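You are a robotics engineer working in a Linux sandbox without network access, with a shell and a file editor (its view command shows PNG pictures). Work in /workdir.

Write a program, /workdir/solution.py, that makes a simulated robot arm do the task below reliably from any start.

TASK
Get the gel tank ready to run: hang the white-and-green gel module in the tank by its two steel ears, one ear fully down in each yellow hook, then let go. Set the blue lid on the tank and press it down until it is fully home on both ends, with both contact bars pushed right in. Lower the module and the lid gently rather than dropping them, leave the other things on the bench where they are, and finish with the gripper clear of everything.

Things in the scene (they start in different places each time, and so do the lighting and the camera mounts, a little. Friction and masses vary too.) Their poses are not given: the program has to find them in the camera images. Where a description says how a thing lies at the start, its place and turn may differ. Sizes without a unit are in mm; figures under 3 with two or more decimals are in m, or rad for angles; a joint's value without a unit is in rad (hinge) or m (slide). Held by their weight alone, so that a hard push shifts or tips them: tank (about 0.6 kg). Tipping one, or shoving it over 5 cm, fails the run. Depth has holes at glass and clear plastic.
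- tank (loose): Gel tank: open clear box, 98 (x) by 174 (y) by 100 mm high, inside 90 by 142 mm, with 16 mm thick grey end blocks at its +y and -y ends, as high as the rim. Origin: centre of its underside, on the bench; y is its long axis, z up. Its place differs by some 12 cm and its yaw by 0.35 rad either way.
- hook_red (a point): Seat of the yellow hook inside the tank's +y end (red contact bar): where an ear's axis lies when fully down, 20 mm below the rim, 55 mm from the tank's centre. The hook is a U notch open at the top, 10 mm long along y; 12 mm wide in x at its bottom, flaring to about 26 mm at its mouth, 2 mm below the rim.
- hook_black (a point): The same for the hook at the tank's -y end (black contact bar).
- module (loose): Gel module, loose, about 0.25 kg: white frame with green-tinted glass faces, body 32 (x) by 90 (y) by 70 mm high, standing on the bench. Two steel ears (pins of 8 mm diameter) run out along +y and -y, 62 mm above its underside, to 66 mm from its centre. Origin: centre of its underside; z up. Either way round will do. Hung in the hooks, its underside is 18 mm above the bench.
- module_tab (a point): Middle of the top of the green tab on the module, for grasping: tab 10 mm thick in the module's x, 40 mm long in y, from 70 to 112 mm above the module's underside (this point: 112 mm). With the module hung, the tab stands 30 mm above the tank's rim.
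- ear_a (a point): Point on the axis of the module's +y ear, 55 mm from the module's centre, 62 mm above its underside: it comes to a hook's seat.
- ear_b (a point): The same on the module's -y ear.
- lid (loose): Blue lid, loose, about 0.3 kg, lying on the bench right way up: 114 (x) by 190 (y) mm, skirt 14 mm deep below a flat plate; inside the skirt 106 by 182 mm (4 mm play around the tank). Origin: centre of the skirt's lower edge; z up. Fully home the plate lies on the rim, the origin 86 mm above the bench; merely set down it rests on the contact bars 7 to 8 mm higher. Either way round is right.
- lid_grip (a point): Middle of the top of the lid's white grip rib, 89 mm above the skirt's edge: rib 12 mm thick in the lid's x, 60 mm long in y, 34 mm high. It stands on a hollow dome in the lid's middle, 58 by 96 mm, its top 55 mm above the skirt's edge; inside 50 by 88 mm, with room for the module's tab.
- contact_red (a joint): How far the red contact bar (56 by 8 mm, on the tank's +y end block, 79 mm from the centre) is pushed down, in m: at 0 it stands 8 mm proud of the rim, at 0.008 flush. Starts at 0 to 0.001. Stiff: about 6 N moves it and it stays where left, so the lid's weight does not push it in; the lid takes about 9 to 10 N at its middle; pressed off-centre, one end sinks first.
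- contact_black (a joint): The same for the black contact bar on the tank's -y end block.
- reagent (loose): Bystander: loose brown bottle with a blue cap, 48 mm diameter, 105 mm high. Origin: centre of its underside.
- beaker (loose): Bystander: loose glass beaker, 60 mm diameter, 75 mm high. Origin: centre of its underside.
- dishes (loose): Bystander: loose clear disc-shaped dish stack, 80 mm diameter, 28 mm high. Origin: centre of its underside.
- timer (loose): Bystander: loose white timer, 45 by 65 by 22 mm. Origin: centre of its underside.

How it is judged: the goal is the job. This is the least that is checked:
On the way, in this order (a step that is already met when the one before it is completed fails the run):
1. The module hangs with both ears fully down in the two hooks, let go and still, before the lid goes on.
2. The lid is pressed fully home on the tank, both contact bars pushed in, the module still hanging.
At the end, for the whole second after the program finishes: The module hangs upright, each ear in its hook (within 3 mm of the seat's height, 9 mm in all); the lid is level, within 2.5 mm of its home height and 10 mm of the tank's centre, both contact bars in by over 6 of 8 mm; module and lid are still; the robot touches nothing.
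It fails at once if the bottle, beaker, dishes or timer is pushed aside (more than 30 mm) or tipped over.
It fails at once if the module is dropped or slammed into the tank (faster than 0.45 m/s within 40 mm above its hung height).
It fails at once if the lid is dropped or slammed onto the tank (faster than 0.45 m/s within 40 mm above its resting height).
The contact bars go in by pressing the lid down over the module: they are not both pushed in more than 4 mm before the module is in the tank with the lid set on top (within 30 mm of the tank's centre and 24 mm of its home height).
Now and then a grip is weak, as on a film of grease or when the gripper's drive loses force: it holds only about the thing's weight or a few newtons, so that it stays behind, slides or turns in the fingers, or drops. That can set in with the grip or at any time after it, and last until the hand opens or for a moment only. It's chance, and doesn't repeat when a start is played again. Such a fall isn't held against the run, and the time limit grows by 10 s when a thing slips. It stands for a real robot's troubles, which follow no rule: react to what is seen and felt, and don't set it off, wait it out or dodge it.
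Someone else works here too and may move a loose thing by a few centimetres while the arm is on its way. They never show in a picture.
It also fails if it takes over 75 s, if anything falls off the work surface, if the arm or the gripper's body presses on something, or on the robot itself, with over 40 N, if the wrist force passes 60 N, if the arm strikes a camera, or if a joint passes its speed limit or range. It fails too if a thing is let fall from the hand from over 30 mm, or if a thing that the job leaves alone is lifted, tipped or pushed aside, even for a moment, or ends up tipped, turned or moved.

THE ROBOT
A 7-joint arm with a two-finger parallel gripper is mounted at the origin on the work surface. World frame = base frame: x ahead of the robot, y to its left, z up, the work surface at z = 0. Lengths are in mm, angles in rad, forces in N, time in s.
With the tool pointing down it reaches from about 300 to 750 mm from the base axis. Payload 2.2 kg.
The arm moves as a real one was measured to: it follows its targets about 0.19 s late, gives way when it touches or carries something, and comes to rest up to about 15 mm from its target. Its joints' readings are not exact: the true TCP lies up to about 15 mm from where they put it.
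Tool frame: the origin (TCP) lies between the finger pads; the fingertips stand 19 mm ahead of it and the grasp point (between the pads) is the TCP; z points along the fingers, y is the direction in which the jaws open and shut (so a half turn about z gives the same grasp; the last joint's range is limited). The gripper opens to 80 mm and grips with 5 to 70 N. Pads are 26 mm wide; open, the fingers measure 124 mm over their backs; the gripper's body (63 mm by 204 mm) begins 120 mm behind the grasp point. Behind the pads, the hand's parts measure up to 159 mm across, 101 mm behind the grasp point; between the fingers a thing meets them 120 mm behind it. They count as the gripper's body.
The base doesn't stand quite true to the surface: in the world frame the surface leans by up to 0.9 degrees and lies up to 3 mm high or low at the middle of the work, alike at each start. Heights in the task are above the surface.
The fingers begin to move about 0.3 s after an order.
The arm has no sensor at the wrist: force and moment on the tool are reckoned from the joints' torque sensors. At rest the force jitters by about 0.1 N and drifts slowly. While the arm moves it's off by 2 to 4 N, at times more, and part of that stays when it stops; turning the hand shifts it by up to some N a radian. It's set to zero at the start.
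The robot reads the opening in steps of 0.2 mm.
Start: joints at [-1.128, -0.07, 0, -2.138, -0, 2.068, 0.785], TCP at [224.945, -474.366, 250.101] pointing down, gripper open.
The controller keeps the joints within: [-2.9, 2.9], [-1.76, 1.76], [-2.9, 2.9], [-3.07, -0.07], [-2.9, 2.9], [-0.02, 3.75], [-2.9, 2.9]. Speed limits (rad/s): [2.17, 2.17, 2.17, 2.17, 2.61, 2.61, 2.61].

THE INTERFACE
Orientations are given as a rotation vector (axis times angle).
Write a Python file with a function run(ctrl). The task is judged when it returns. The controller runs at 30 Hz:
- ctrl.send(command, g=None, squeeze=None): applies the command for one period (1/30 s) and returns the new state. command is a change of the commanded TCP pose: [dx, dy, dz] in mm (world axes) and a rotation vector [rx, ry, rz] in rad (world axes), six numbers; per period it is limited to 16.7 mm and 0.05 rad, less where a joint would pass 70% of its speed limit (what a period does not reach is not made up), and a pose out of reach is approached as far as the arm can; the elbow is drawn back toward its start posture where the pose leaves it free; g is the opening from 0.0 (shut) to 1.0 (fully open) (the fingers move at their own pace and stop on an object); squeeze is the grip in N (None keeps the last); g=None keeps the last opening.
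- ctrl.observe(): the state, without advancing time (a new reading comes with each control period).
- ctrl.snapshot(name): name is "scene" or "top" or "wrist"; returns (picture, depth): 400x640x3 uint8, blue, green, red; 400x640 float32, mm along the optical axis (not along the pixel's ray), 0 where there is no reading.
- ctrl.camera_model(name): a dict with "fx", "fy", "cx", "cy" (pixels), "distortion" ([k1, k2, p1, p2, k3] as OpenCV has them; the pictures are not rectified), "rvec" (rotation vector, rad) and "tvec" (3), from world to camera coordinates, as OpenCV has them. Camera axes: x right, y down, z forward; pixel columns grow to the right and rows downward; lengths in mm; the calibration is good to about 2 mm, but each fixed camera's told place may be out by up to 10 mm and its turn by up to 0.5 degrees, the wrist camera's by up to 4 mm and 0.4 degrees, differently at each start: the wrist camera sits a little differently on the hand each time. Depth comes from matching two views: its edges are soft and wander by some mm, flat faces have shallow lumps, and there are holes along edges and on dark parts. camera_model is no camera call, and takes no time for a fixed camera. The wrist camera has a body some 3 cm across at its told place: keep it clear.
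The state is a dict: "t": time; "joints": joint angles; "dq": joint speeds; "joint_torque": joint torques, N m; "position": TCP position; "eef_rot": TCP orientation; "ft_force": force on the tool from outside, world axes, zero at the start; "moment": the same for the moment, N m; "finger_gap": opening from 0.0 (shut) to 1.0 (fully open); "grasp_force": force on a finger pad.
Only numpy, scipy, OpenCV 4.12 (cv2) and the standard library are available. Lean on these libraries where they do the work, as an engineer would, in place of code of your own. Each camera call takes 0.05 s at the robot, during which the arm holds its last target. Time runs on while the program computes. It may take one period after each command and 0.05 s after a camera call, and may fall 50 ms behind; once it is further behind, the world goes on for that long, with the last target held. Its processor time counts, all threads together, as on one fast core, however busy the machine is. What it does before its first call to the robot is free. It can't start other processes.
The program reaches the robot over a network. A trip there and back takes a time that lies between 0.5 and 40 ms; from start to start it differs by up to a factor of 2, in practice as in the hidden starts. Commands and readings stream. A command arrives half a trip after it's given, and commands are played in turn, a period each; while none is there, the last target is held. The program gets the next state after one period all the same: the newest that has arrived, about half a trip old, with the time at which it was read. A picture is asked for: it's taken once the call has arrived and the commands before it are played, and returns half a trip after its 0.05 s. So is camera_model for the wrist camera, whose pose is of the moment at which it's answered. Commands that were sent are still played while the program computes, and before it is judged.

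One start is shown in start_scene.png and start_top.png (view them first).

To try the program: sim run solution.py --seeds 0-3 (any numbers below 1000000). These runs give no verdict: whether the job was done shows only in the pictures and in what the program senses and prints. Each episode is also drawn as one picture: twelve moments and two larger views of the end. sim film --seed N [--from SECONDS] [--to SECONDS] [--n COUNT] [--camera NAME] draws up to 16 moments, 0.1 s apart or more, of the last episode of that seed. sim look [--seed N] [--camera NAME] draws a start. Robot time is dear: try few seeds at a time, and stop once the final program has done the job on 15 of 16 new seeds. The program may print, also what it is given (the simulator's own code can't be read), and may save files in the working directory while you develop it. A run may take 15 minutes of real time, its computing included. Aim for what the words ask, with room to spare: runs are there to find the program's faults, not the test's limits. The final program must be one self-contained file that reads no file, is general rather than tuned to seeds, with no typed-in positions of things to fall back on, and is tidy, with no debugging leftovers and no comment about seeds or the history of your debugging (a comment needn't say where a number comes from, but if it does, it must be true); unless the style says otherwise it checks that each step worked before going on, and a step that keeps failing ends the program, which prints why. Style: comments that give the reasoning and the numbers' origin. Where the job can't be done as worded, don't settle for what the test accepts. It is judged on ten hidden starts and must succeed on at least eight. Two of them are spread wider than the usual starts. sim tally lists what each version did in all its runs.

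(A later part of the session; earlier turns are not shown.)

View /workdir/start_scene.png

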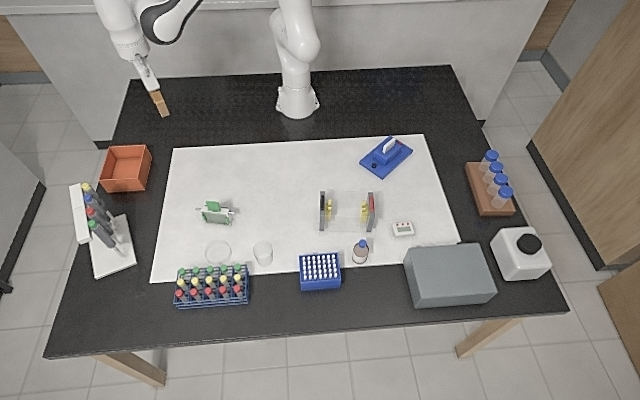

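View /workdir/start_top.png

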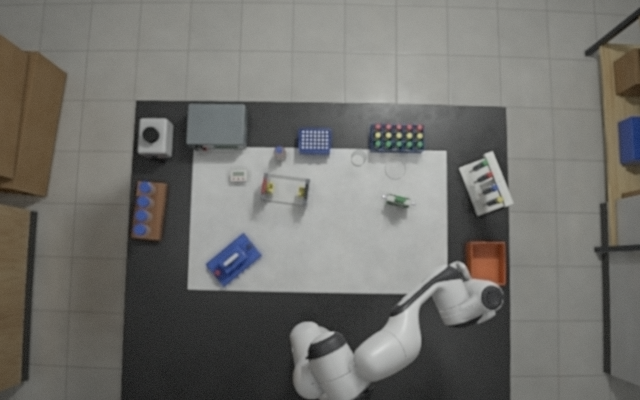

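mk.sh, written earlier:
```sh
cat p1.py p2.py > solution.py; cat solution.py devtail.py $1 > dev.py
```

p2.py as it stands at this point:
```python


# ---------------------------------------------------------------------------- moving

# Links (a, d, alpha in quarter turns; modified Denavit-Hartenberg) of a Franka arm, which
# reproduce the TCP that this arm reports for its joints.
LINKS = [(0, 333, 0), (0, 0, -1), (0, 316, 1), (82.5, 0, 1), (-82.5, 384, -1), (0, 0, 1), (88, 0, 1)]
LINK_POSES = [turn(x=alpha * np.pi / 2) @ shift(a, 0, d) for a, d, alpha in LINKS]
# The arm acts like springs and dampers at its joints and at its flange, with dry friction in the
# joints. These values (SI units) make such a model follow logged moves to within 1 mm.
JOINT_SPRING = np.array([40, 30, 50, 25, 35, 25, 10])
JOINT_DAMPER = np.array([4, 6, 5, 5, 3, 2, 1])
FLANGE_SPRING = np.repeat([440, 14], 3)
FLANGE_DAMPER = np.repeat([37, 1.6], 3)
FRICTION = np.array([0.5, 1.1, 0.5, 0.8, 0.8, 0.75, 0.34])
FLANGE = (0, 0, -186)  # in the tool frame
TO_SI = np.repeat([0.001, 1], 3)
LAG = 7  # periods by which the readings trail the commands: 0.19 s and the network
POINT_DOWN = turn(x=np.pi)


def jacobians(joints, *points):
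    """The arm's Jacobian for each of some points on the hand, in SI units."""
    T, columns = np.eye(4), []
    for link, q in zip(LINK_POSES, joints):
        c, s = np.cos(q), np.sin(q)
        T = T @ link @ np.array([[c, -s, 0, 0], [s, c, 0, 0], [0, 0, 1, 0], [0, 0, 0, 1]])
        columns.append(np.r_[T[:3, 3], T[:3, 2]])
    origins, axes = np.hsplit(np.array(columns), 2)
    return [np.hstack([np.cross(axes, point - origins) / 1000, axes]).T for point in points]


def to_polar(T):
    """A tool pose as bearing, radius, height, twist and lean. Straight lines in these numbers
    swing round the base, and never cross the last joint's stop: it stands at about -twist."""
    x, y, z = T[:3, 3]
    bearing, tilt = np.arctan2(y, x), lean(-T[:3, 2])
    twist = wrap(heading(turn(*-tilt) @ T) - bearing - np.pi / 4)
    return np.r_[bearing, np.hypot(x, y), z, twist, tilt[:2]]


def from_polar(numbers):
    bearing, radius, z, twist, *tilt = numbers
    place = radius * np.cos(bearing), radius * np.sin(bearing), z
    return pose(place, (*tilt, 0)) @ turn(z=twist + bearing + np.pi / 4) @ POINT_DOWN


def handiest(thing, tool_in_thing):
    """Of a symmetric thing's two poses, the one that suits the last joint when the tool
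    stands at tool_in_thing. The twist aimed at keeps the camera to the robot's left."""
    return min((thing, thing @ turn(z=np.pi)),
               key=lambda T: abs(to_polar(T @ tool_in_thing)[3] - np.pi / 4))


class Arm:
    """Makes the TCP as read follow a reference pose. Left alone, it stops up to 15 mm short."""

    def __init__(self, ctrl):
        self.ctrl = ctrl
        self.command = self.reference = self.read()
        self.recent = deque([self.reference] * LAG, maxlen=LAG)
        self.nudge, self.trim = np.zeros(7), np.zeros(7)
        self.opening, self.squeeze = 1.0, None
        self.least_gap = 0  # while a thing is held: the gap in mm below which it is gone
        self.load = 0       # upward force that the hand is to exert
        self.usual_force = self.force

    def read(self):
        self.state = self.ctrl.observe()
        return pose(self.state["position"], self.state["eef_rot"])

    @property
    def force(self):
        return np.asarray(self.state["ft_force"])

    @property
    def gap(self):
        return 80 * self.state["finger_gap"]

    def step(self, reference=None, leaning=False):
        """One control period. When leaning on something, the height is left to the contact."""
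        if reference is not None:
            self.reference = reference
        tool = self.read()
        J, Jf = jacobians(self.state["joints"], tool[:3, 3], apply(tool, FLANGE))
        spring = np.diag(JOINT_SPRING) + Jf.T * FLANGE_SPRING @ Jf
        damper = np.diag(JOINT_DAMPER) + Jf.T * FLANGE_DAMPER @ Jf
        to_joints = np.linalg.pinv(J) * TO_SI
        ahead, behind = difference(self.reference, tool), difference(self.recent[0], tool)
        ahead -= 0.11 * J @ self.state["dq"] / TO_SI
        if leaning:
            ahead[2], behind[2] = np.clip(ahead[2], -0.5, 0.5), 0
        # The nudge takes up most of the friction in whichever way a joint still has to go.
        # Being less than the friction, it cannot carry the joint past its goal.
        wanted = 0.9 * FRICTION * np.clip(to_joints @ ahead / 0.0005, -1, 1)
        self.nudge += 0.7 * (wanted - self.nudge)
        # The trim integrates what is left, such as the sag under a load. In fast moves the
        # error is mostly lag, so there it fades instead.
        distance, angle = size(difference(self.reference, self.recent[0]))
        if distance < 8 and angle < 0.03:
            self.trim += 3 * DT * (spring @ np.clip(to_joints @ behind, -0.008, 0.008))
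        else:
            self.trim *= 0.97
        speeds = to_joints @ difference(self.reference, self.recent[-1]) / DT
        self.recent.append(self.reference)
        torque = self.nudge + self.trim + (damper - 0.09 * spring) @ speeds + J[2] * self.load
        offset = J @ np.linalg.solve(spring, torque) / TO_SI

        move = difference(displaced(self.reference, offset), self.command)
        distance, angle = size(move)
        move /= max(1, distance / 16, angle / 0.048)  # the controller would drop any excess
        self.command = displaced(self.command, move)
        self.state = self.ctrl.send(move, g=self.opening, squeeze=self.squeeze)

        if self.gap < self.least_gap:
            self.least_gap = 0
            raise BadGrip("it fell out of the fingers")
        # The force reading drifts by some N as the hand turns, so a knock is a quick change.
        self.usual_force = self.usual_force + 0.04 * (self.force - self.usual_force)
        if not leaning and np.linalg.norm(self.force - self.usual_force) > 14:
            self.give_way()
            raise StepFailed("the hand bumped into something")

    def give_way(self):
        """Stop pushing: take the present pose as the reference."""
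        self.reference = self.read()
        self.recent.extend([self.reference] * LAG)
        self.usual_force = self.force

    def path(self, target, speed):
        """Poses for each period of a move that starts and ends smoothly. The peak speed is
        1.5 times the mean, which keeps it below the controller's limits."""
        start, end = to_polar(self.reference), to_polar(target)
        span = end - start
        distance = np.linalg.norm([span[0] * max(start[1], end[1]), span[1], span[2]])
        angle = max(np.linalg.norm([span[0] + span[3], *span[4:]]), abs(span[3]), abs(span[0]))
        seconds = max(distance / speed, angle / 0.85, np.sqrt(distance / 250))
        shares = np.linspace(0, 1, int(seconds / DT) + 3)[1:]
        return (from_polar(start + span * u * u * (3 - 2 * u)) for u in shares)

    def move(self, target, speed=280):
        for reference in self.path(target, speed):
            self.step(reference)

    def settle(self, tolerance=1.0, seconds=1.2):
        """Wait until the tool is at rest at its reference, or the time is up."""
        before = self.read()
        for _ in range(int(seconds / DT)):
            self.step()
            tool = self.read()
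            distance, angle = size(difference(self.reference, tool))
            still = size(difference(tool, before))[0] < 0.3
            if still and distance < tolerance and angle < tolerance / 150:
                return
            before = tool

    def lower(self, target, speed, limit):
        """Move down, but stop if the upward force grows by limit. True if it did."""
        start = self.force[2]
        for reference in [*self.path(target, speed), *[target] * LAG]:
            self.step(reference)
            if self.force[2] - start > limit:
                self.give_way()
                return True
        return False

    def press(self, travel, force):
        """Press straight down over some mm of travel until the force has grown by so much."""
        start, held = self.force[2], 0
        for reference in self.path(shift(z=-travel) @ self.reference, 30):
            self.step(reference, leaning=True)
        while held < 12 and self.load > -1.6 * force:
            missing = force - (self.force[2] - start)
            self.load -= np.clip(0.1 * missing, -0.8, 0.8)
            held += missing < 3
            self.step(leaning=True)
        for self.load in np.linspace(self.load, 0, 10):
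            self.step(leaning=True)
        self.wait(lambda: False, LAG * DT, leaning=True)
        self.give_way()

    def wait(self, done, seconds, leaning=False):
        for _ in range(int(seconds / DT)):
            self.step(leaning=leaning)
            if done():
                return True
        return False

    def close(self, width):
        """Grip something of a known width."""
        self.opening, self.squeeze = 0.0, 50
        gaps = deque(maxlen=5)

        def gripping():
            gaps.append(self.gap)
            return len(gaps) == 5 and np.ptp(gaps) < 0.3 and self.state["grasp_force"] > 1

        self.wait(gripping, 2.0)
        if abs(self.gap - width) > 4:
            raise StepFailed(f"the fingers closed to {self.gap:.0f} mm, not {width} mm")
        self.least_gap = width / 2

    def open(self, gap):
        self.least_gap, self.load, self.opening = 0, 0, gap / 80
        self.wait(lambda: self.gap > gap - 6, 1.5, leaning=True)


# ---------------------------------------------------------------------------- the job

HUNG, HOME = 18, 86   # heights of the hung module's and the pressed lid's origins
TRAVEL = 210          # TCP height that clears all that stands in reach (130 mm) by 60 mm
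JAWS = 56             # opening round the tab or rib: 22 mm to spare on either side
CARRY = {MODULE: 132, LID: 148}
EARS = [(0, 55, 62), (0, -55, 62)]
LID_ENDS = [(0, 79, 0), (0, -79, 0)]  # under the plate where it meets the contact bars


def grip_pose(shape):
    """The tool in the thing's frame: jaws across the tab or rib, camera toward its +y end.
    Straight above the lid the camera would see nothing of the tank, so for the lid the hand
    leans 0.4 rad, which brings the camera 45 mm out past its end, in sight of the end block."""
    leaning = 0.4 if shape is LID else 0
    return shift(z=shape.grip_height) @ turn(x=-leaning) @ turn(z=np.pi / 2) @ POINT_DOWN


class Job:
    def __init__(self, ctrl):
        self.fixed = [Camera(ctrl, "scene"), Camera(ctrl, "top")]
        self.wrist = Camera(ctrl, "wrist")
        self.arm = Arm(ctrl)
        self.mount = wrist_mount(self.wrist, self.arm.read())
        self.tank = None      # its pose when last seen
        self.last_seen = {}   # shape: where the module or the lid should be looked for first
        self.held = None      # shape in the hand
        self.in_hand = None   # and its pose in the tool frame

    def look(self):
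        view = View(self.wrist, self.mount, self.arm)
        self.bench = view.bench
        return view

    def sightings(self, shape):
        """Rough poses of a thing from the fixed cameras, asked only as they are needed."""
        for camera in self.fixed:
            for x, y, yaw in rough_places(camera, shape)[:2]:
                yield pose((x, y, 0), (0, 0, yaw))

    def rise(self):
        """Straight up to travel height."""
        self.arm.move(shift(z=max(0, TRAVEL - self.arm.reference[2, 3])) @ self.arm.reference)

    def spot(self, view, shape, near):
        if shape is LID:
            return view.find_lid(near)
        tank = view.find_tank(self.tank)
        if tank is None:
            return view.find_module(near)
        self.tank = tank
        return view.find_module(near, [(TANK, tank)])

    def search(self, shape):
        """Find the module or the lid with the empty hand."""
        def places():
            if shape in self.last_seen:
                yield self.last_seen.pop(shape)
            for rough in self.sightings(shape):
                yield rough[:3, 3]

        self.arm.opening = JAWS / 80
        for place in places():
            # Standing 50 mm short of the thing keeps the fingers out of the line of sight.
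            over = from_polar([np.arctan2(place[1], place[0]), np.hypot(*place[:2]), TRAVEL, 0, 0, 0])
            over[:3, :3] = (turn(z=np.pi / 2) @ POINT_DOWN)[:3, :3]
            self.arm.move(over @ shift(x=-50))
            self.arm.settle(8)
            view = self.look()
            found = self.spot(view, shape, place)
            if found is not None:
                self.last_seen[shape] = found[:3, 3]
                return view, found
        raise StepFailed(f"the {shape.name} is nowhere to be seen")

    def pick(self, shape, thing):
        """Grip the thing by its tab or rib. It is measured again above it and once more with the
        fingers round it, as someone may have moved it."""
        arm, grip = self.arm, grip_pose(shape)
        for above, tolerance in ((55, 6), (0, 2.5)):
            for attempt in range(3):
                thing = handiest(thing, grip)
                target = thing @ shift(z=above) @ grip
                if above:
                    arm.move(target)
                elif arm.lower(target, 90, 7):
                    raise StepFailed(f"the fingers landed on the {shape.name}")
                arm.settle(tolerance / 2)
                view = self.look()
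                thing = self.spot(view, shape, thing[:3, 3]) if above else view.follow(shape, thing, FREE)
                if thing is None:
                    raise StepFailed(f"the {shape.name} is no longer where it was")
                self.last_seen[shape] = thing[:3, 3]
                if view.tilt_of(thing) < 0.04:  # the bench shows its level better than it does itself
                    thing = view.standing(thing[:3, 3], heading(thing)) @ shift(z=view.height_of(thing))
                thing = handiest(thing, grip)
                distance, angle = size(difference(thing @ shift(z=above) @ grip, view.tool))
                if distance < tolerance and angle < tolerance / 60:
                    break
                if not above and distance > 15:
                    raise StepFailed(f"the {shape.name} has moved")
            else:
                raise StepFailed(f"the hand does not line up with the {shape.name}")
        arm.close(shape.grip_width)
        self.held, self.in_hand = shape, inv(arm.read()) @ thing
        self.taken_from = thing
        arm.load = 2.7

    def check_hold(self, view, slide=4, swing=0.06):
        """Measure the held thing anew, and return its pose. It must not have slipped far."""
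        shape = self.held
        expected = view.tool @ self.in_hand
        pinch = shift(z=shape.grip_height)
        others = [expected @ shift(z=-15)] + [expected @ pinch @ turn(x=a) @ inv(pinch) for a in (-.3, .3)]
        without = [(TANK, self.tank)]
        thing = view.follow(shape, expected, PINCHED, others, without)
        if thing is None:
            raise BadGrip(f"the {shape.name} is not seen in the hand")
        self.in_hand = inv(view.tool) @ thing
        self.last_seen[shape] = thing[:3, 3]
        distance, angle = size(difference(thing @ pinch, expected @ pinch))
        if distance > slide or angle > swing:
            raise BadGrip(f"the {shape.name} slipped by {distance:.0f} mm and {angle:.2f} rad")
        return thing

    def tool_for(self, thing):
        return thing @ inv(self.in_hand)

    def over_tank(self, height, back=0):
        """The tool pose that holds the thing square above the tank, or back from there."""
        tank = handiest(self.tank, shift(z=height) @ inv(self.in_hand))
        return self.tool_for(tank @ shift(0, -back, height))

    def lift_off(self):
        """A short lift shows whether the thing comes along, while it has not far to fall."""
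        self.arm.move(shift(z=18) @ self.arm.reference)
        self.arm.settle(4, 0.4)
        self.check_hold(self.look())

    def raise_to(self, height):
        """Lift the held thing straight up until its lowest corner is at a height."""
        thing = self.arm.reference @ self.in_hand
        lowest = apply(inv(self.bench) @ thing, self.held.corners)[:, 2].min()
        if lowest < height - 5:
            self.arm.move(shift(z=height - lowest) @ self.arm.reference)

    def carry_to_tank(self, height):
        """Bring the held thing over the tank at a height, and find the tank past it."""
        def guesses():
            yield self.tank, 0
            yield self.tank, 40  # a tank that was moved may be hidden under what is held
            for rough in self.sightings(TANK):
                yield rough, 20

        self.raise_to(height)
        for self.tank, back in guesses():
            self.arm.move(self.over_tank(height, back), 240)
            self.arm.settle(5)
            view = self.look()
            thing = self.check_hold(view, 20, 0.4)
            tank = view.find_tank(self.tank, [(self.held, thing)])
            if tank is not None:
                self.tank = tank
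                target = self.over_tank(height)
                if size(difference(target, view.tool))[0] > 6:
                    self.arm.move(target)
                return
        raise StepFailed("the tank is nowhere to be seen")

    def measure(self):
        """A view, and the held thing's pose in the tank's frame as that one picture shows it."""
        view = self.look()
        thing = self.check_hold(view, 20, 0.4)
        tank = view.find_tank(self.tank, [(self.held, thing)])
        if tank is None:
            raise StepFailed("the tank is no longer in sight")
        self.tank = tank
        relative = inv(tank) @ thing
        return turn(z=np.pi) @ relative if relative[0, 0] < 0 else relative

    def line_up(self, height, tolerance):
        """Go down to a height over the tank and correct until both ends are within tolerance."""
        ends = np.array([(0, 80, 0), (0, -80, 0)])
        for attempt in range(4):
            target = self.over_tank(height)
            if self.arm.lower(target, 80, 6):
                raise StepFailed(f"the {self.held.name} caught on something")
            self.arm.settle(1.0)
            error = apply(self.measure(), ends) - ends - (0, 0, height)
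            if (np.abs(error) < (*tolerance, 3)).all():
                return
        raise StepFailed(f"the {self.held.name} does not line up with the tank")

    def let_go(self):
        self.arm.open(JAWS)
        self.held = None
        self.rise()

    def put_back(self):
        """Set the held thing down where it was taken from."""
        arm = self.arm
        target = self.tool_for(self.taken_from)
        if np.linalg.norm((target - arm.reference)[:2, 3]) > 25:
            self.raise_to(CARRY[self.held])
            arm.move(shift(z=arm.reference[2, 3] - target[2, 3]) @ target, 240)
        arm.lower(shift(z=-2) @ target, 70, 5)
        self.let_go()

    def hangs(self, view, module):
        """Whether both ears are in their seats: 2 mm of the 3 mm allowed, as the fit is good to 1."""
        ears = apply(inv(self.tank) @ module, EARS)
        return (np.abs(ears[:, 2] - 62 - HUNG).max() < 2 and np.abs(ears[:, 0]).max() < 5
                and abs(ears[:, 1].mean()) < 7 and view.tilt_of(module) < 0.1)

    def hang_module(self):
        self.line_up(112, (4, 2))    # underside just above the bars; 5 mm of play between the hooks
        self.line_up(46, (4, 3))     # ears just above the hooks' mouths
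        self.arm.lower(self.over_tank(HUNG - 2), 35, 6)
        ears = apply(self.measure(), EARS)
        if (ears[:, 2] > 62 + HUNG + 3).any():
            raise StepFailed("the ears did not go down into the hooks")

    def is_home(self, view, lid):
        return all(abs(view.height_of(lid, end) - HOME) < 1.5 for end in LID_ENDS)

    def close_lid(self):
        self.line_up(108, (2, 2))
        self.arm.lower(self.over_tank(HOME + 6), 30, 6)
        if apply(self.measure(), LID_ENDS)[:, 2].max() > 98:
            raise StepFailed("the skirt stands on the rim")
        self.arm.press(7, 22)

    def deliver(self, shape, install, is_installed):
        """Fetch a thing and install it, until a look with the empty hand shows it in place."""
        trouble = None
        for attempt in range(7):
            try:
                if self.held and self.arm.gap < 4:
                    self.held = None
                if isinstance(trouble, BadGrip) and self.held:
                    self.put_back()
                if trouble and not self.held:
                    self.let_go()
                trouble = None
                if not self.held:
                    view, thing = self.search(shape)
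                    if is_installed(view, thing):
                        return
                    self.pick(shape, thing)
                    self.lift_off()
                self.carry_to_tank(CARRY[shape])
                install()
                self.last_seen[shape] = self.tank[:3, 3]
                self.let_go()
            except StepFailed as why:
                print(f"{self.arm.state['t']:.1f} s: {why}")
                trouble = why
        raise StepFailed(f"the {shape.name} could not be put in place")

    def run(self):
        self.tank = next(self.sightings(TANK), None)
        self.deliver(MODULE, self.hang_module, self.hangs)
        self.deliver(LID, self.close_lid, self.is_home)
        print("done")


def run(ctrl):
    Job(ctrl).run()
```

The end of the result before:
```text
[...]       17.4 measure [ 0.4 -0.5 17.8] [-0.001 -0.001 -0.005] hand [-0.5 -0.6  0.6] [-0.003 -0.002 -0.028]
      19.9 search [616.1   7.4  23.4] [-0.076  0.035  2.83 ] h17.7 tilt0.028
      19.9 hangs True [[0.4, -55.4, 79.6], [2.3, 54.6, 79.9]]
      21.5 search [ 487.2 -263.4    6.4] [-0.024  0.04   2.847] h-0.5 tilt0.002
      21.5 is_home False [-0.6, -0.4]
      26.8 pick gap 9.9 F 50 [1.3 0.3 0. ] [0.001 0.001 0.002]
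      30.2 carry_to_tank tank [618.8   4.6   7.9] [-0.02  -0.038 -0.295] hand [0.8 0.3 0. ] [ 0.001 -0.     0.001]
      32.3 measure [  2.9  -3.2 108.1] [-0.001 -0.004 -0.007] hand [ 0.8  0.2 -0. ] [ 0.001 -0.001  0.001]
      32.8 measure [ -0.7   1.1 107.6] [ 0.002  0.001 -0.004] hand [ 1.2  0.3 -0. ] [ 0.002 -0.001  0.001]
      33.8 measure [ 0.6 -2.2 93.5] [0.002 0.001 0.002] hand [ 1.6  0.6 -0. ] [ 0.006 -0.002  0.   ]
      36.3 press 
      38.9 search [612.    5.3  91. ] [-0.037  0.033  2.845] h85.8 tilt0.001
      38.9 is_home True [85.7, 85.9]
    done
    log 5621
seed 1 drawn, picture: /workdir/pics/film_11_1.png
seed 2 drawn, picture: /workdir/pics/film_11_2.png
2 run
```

```bash
cd /workdir; python3 - <<'E'
s=open('p2.py').read()
s=s.replace('''        self.held, self.in_hand = shape, inv(arm.read()) @ thing
''','''        # The flat pads square the thing up and centre it; the rest of its pose stays as seen.
        pinch = shift(z=shape.grip_height)
        rest = difference(grip @ inv(arm.read()) @ thing @ pinch, pinch) * (0, 1, 1, 1, 0, 0)
        self.held, self.in_hand = shape, inv(grip) @ displaced(pinch, rest) @ inv(pinch)
''')
open('p2.py','w').write(s)
E
sh mk.sh; sim run dev.py --seeds 3-8 | grep -v -e 'hangs False' -e 'is_home False'
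```

```text
seed 3: ran (38.89 s, 2.35 s of it while the program computed)
  peaks (forces smoothed over 0.04 s; joint_speed as a share of its limit): {'wrist_N': 19.64, 'joint_speed': 0.65}; upsets: ['module was moved 25 mm at 2.8 s']
  printed:
      4.3 search [553.1 233.7   3.5] [-0.017 -0.022 -0.276] h-0.8 tilt0.005
      9.2 pick gap 7.8 F 50 [-0.   1.8 -0.3] [0.003 0.    0.   ]
      12.1 carry_to_tank tank [537.3  20.2   7.2] [-0.026 -0.019  0.033] hand [ 0.   0.6 -0. ] [-0.003  0.    -0.   ]
      13.8 measure [  0.8  -0.3 111.8] [-0.    -0.001 -0.002] hand [ 0.3  0.6 -0. ] [-0.003  0.    -0.001]
      15.1 measure [-1.2 -2.3 46. ] [-0.007  0.002 -0.021] hand [0.2 0.4 0. ] [-0.005  0.    -0.001]
      16.4 measure [ 1.9 -1.9 17.4] [-0.001 -0.002  0.005] hand [ 0.3  0.5 -0. ] [-0.003  0.    -0.001]
      18.8 search [538.3  19.2  23.7] [-0.024 -0.009  0.049] h17.3 tilt0.007
      18.8 hangs True [[2.9, 53.2, 79.6], [2.5, -56.8, 79.2]]
      20.9 search [ 406.5 -266.8    7.1] [-0.033  0.002  0.328] h-0.6 tilt0.002
      25.5 pick gap 9.9 F 50 [ 0.   2.6 -0.9] [ 0.004 -0.    -0.   ]
      29.5 carry_to_tank tank [539.3  21.3   8.6] [-0.021 -0.027  0.054] hand [ 0.5  2.6 -1. ] [ 0.006  0.001 -0.   ]
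      31.6 measure [ -0.1  -1.1 108.5] [-0.004 -0.002  0.   ] hand [ 0.5  2.6 -1. ] [ 0.006  0.002 -0.   ]
      32.5 measure [-1.8  0.7 92.5] [ 0.001  0.002 -0.002] hand [-0.4  2.6 -1. ] [ 0.005  0.003 -0.   ]
      34.9 press 
      37.5 search [533.3  22.2  91.4] [-0.027 -0.016  0.061] h85.2 tilt0.001
      37.5 is_home True [85.2, 85.1]
    done
    log 5593
seed 4: ran (42.6 s, 2.04 s of it while the program computed)
  peaks (forces smoothed over 0.04 s; joint_speed as a share of its limit): {'wrist_N': 19.83, 'joint_speed': 0.67}
  printed:
      4.3 search [521.4 238.2   2.8] [-0.029  0.018  2.806] h-0.2 tilt0.007
      9.0 pick gap 7.8 F 50 [ 0.  -0.1 -0.1] [ 0.003 -0.     0.   ]
      12.8 carry_to_tank tank [559.4 -89.6   6.6] [-0.025 -0.021 -0.308] hand [-0.1  0.4  0.1] [-0.002  0.    -0.   ]
      14.5 measure [  0.2  -2.1 112.1] [ 0.001 -0.001 -0.012] hand [-0.4  0.5  0.1] [-0.001  0.    -0.   ]
      15.1 measure [  0.5   0.1 112.4] [-0.001 -0.002 -0.003] hand [-0.3  0.4  0.1] [-0.002  0.     0.   ]
      17.4 measure [ 1.3 -1.1 46. ] [-0.001 -0.001  0.   ] hand [-0.5  0.3  0.2] [-0.002  0.     0.   ]
      18.7 measure [ 1.6 -2.  17.8] [-0.003 -0.001 -0.002] hand [0.  0.2 0.2] [-0.005  0.001 -0.   ]
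      21.2 search [559.2 -89.4  22.7] [-0.025 -0.015 -0.296] h17.7 tilt0.005
      21.2 hangs True [[2.0, 53.4, 79.9], [2.4, -56.6, 79.6]]
      22.9 search [ 551.5 -401.9    8.2] [-0.004  0.053  3.057] h-0.3 tilt0.002
      28.9 pick gap 9.9 F 50 [-0.   2.3 -0.7] [ 0.001 -0.     0.   ]
      33.2 carry_to_tank tank [561.9 -87.4   7.3] [-0.023 -0.028 -0.295] hand [-0.7  2.3 -0.7] [0.    0.001 0.   ]
      34.5 measure [  2.2  -0.4 107.8] [0.002 0.    0.   ] hand [ 0.1  2.3 -0.7] [ 0.     0.002 -0.   ]
      35.4 measure [ -0.1  -0.5 108. ] [-0.001 -0.001 -0.003] hand [ 0.4  2.3 -0.7] [ 0.     0.003 -0.   ]
      36.4 measure [ 1.  -0.  93.5] [ 0.004 -0.     0.002] hand [ 0.   2.4 -0.7] [0.001 0.003 0.   ]
      38.5 press 
      41.2 search [556.4 -85.9  90.9] [-0.028  0.041  2.849] h86.0 tilt0.001
      41.2 is_home True [85.9, 86.1]
    done
    log 8508
seed 5: ran (39.53 s, 1.83 s of it while the program computed)
  peaks (forces smoothed over 0.04 s; joint_speed as a share of its limit): {'wrist_N': 19.62, 'joint_speed': 0.61}
  printed:
      4.1 search [ 408.  -256.1    6.5] [-0.031 -0.02  -0.491] h-0.8 tilt0.004
      9.0 pick gap 7.8 F 50 [-0.  -1.6 -0.1] [-0.  0.  0.]
      12.9 carry_to_tank tank [536.6  81.5   6.6] [-0.021 -0.025 -0.184] hand [ 0.2 -2.   0.1] [-0.005  0.     0.   ]
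      14.6 measure [  0.4  -2.2 111.8] [-0.002 -0.001 -0.015] hand [ 0.5 -1.8  0.1] [-0.004  0.    -0.   ]
      15.2 measure [ -0.1   1.  111.8] [-0.002 -0.     0.002] hand [ 0.3 -1.8  0.1] [-0.004  0.001 -0.   ]
      17.2 measure [ 1.5 -2.  46.6] [-0.003 -0.001 -0.008] hand [ 0.3 -2.   0.2] [-0.005  0.001 -0.   ]
      18.6 measure [ 1.5 -2.4 17.6] [-0.008 -0.002 -0.01 ] hand [ 0.3 -2.5  0.4] [-0.012  0.001 -0.   ]
      21.3 search [536.7  79.9  23.3] [-0.019 -0.016 -0.181] h17.1 tilt0.008
      21.3 hangs True [[2.4, 51.4, 79.4], [-0.0, -58.6, 79.2]]
      23.0 search [432.6 270.    3.4] [-0.037  0.006  2.529] h-0.6 tilt0.003
      27.9 pick gap 9.9 F 50 [ 0.   0.1 -0.2] [ 0.001 -0.     0.   ]
      31.0 carry_to_tank tank [542.   85.8   7.6] [-0.014 -0.034 -0.151] hand [ 0.3  0.3 -0. ] [ 0.001  0.001 -0.001]
      32.4 measure [  1.8   0.1 107.8] [ 0.001 -0.002  0.002] hand [ 0.3  0.4 -0.1] [ 0.003  0.001 -0.001]
      33.4 measure [ 1.2 -0.2 92.7] [ 0.005 -0.    -0.002] hand [ 0.1  0.8 -0. ] [ 0.008  0.001 -0.001]
      35.6 press 
      38.1 search [536.3  83.2  91.1] [-0.034  0.031  2.975] h85.1 tilt0.001
      38.1 is_home True [85.1, 85.1]
    done
    log 5497
seed 6: ran (40.91 s, 3.01 s of it while the program computed)
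  peaks (forces smoothed over 0.04 s; joint_speed as a share of its limit): {'wrist_N': 18.6, 'joint_speed': 0.59}
  printed:
      5.2 search [ 611.8 -228.     7.6] [-0.043 -0.032 -0.226] h-0.4 tilt0.020
      10.2 pick gap 7.8 F 50 [0.  1.5 0. ] [-0. -0.  0.]
      13.6 carry_to_tank tank [487.8  48.3   5.9] [-0.023 -0.022 -0.107] hand [-0.   1.5  0.3] [-0.004  0.    -0.   ]
      14.9 measure [  1.2  -1.8 111.8] [ 0.    -0.001 -0.008] hand [-0.2  1.4  0.4] [-0.006  0.     0.   ]
      17.1 measure [ 1.4 -1.9 46.5] [-0.007 -0.001 -0.012] hand [0.1 1.  0.5] [-0.01   0.001  0.   ]
      18.4 measure [ 1.3 -0.5 17.5] [-0.    -0.002 -0.001] hand [-0.1  1.   0.2] [-0.008  0.001 -0.   ]
      20.9 search [486.9  48.4  22.4] [-0.022 -0.007 -0.087] h17.4 tilt0.013
      20.9 hangs True [[1.7, 53.3, 79.6], [2.3, -56.6, 79.3]]
      22.6 search [387.9 335.8   2.6] [-0.02  -0.018  0.659] h-0.4 tilt0.002
      28.4 pick gap 9.9 F 50 [-0.  -0.6  0.1] [ 0.002 -0.    -0.   ]
      31.8 carry_to_tank tank [488.3  53.3   6.6] [-0.018 -0.029 -0.086] hand [-0.2 -0.2  0.1] [ 0.002  0.001 -0.001]
      33.8 measure [ -0.9   1.1 108.4] [-0.002 -0.002  0.   ] hand [ 0.2 -0.2  0.2] [ 0.003  0.002 -0.001]
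      34.7 measure [-0.1 -0.1 93. ] [-0.001  0.001 -0.   ] hand [ 0.3 -0.1  0.2] [ 0.003  0.003 -0.001]
      36.9 press 
      39.5 search [485.2  48.3  90.6] [-0.029  0.036  3.052] h85.5 tilt0.002
      39.5 is_home True [85.4, 85.6]
    done
    log 8800
seed 7: ran (38.03 s, 1.04 s of it while the program computed)
  peaks (forces smoothed over 0.04 s; joint_speed as a share of its limit): {'wrist_N': 20.82, 'joint_speed': 0.68}
  printed:
      4.0 search [436.3 248.6   3.3] [-0.02  -0.034  0.559] h-0.6 tilt0.014
      7.7 pick gap 7.8 F 50 [-0.  -0.1 -0.2] [ 0.003  0.    -0.   ]
      11.2 carry_to_tank tank [563.4  99.1   6.5] [-0.022 -0.027 -0.213] hand [ 0.1 -0.2 -0.5] [ 0.002 -0.     0.   ]
      13.0 measure [  0.   -0.2 112.2] [ 0.001 -0.    -0.008] hand [ 0.1 -0.1 -0.5] [ 0.002 -0.     0.   ]
      14.4 measure [ 0.6 -2.8 45.8] [-0.002  0.    -0.014] hand [-0.1 -0.1 -0.6] [ 0.003 -0.     0.   ]
      15.6 measure [ 2.1  0.4 17.5] [ 0.002 -0.003  0.001] hand [ 0.1  0.2 -0.5] [ 0.005 -0.     0.   ]
      18.1 search [565.5  99.7  22.8] [-0.025 -0.05  -0.172] h17.5 tilt0.025
      18.1 hangs True [[1.6, 54.5, 79.6], [3.9, -55.5, 79.4]]
      20.4 search [ 504.6 -402.     9.1] [-0.016  0.051  2.904] h-0.4 tilt0.001
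      24.0 pick gap 9.9 F 50 [-0.   2.4 -0. ] [ 0.001  0.    -0.   ]
      28.4 carry_to_tank tank [567.3  99.5   7. ] [-0.018 -0.033 -0.196] hand [-0.2  2.7 -0.4] [0.002 0.001 0.   ]
      29.9 measure [  3.1  -1.5 108.5] [-0.    -0.002 -0.003] hand [ 0.3  2.7 -0.4] [0.002 0.001 0.   ]
      30.6 measure [  0.1   1.  107.9] [-0.001 -0.002 -0.   ] hand [ 0.4  2.7 -0.4] [0.002 0.001 0.   ]
      31.6 measure [-0.9 -1.2 92.9] [0.001 0.001 0.003] hand [-0.1  2.8 -0.4] [0.004 0.001 0.   ]
      34.0 press 
      36.6 search [559.1  98.5  90.5] [-0.039  0.034  2.938] h85.4 tilt0.002
      36.6 is_home True [85.3, 85.6]
    done
    log 7546
seed 8: ran (38.35 s, 1.0 s of it while the program computed)
  peaks (forces smoothed over 0.04 s; joint_speed as a share of its limit): {'wrist_N': 20.23, 'joint_speed': 0.53}; upsets: ['module was moved 16 mm at 4.2 s']
  printed:
      3.9 search [ 572.8 -242.2    7.5] [-0.034 -0.033 -0.235] h-0.6 tilt0.015
      9.0 pick gap 7.8 F 50 [-0.   1.  -0.1] [ 0.001 -0.    -0.   ]
      12.5 carry_to_tank tank [637.7  71.8   7.5] [-0.028 -0.024  0.174] hand [ 0.6 -0.   0.2] [-0.006  0.    -0.   ]
      14.0 measure [  0.9  -0.8 111.2] [0.002 0.001 0.005] hand [ 0.5  0.4 -0.1] [-0.001  0.    -0.   ]
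      15.3 measure [-1.1 -3.4 46.2] [-0.007  0.002 -0.024] hand [ 0.5 -0.1  0.1] [-0.007  0.     0.   ]
      15.9 measure [-0.5 -0.4 46.8] [-0.001 -0.001 -0.016] hand [ 0.7 -0.2  0.2] [-0.007  0.    -0.   ]
      17.1 measure [ 2.  -1.7 17.7] [-0.006 -0.002  0.019] hand [ 0.5 -0.5  0.1] [-0.01  0.   -0.  ]
      19.5 search [638.8  73.9  24.2] [-0.027 -0.013  0.197] h17.4 tilt0.008
      19.5 hangs True [[1.8, 53.6, 79.6], [2.7, -56.4, 79.4]]
      21.3 search [347.1 276.4   2.2] [-0.043  0.015  3.003] h-0.4 tilt0.003
      25.8 pick gap 9.9 F 50 [ 0.   1.1 -0.1] [ 0.003 -0.    -0.   ]
      29.4 carry_to_tank tank [641.4  77.9   9.1] [-0.02  -0.034  0.2  ] hand [ 1.2  1.5 -0. ] [ 0.004 -0.    -0.   ]
      31.2 measure [  0.6  -0.3 108.4] [-0.001 -0.003  0.002] hand [1.1 1.5 0. ] [ 0.003 -0.001 -0.   ]
      32.2 measure [ 1.   0.1 92.7] [ 0.002  0.    -0.002] hand [0.5 1.6 0.1] [ 0.004 -0.001 -0.001]
      34.4 press 
      36.9 search [635.1  76.4  92.1] [-0.028 -0.022  0.185] h85.4 tilt0.001
      36.9 is_home True [85.4, 85.4]
    done
    log 4695
seed 3 drawn, picture: /workdir/pics/film_17_3.png
seed 4 drawn, picture: /workdir/pics/film_17_4.png
seed 5 drawn, picture: /workdir/pics/film_17_5.png
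seed 6 drawn, picture: /workdir/pics/film_17_6.png
seed 7 drawn, picture: /workdir/pics/film_17_7.png
seed 8 drawn, picture: /workdir/pics/film_17_8.png
6 run
```

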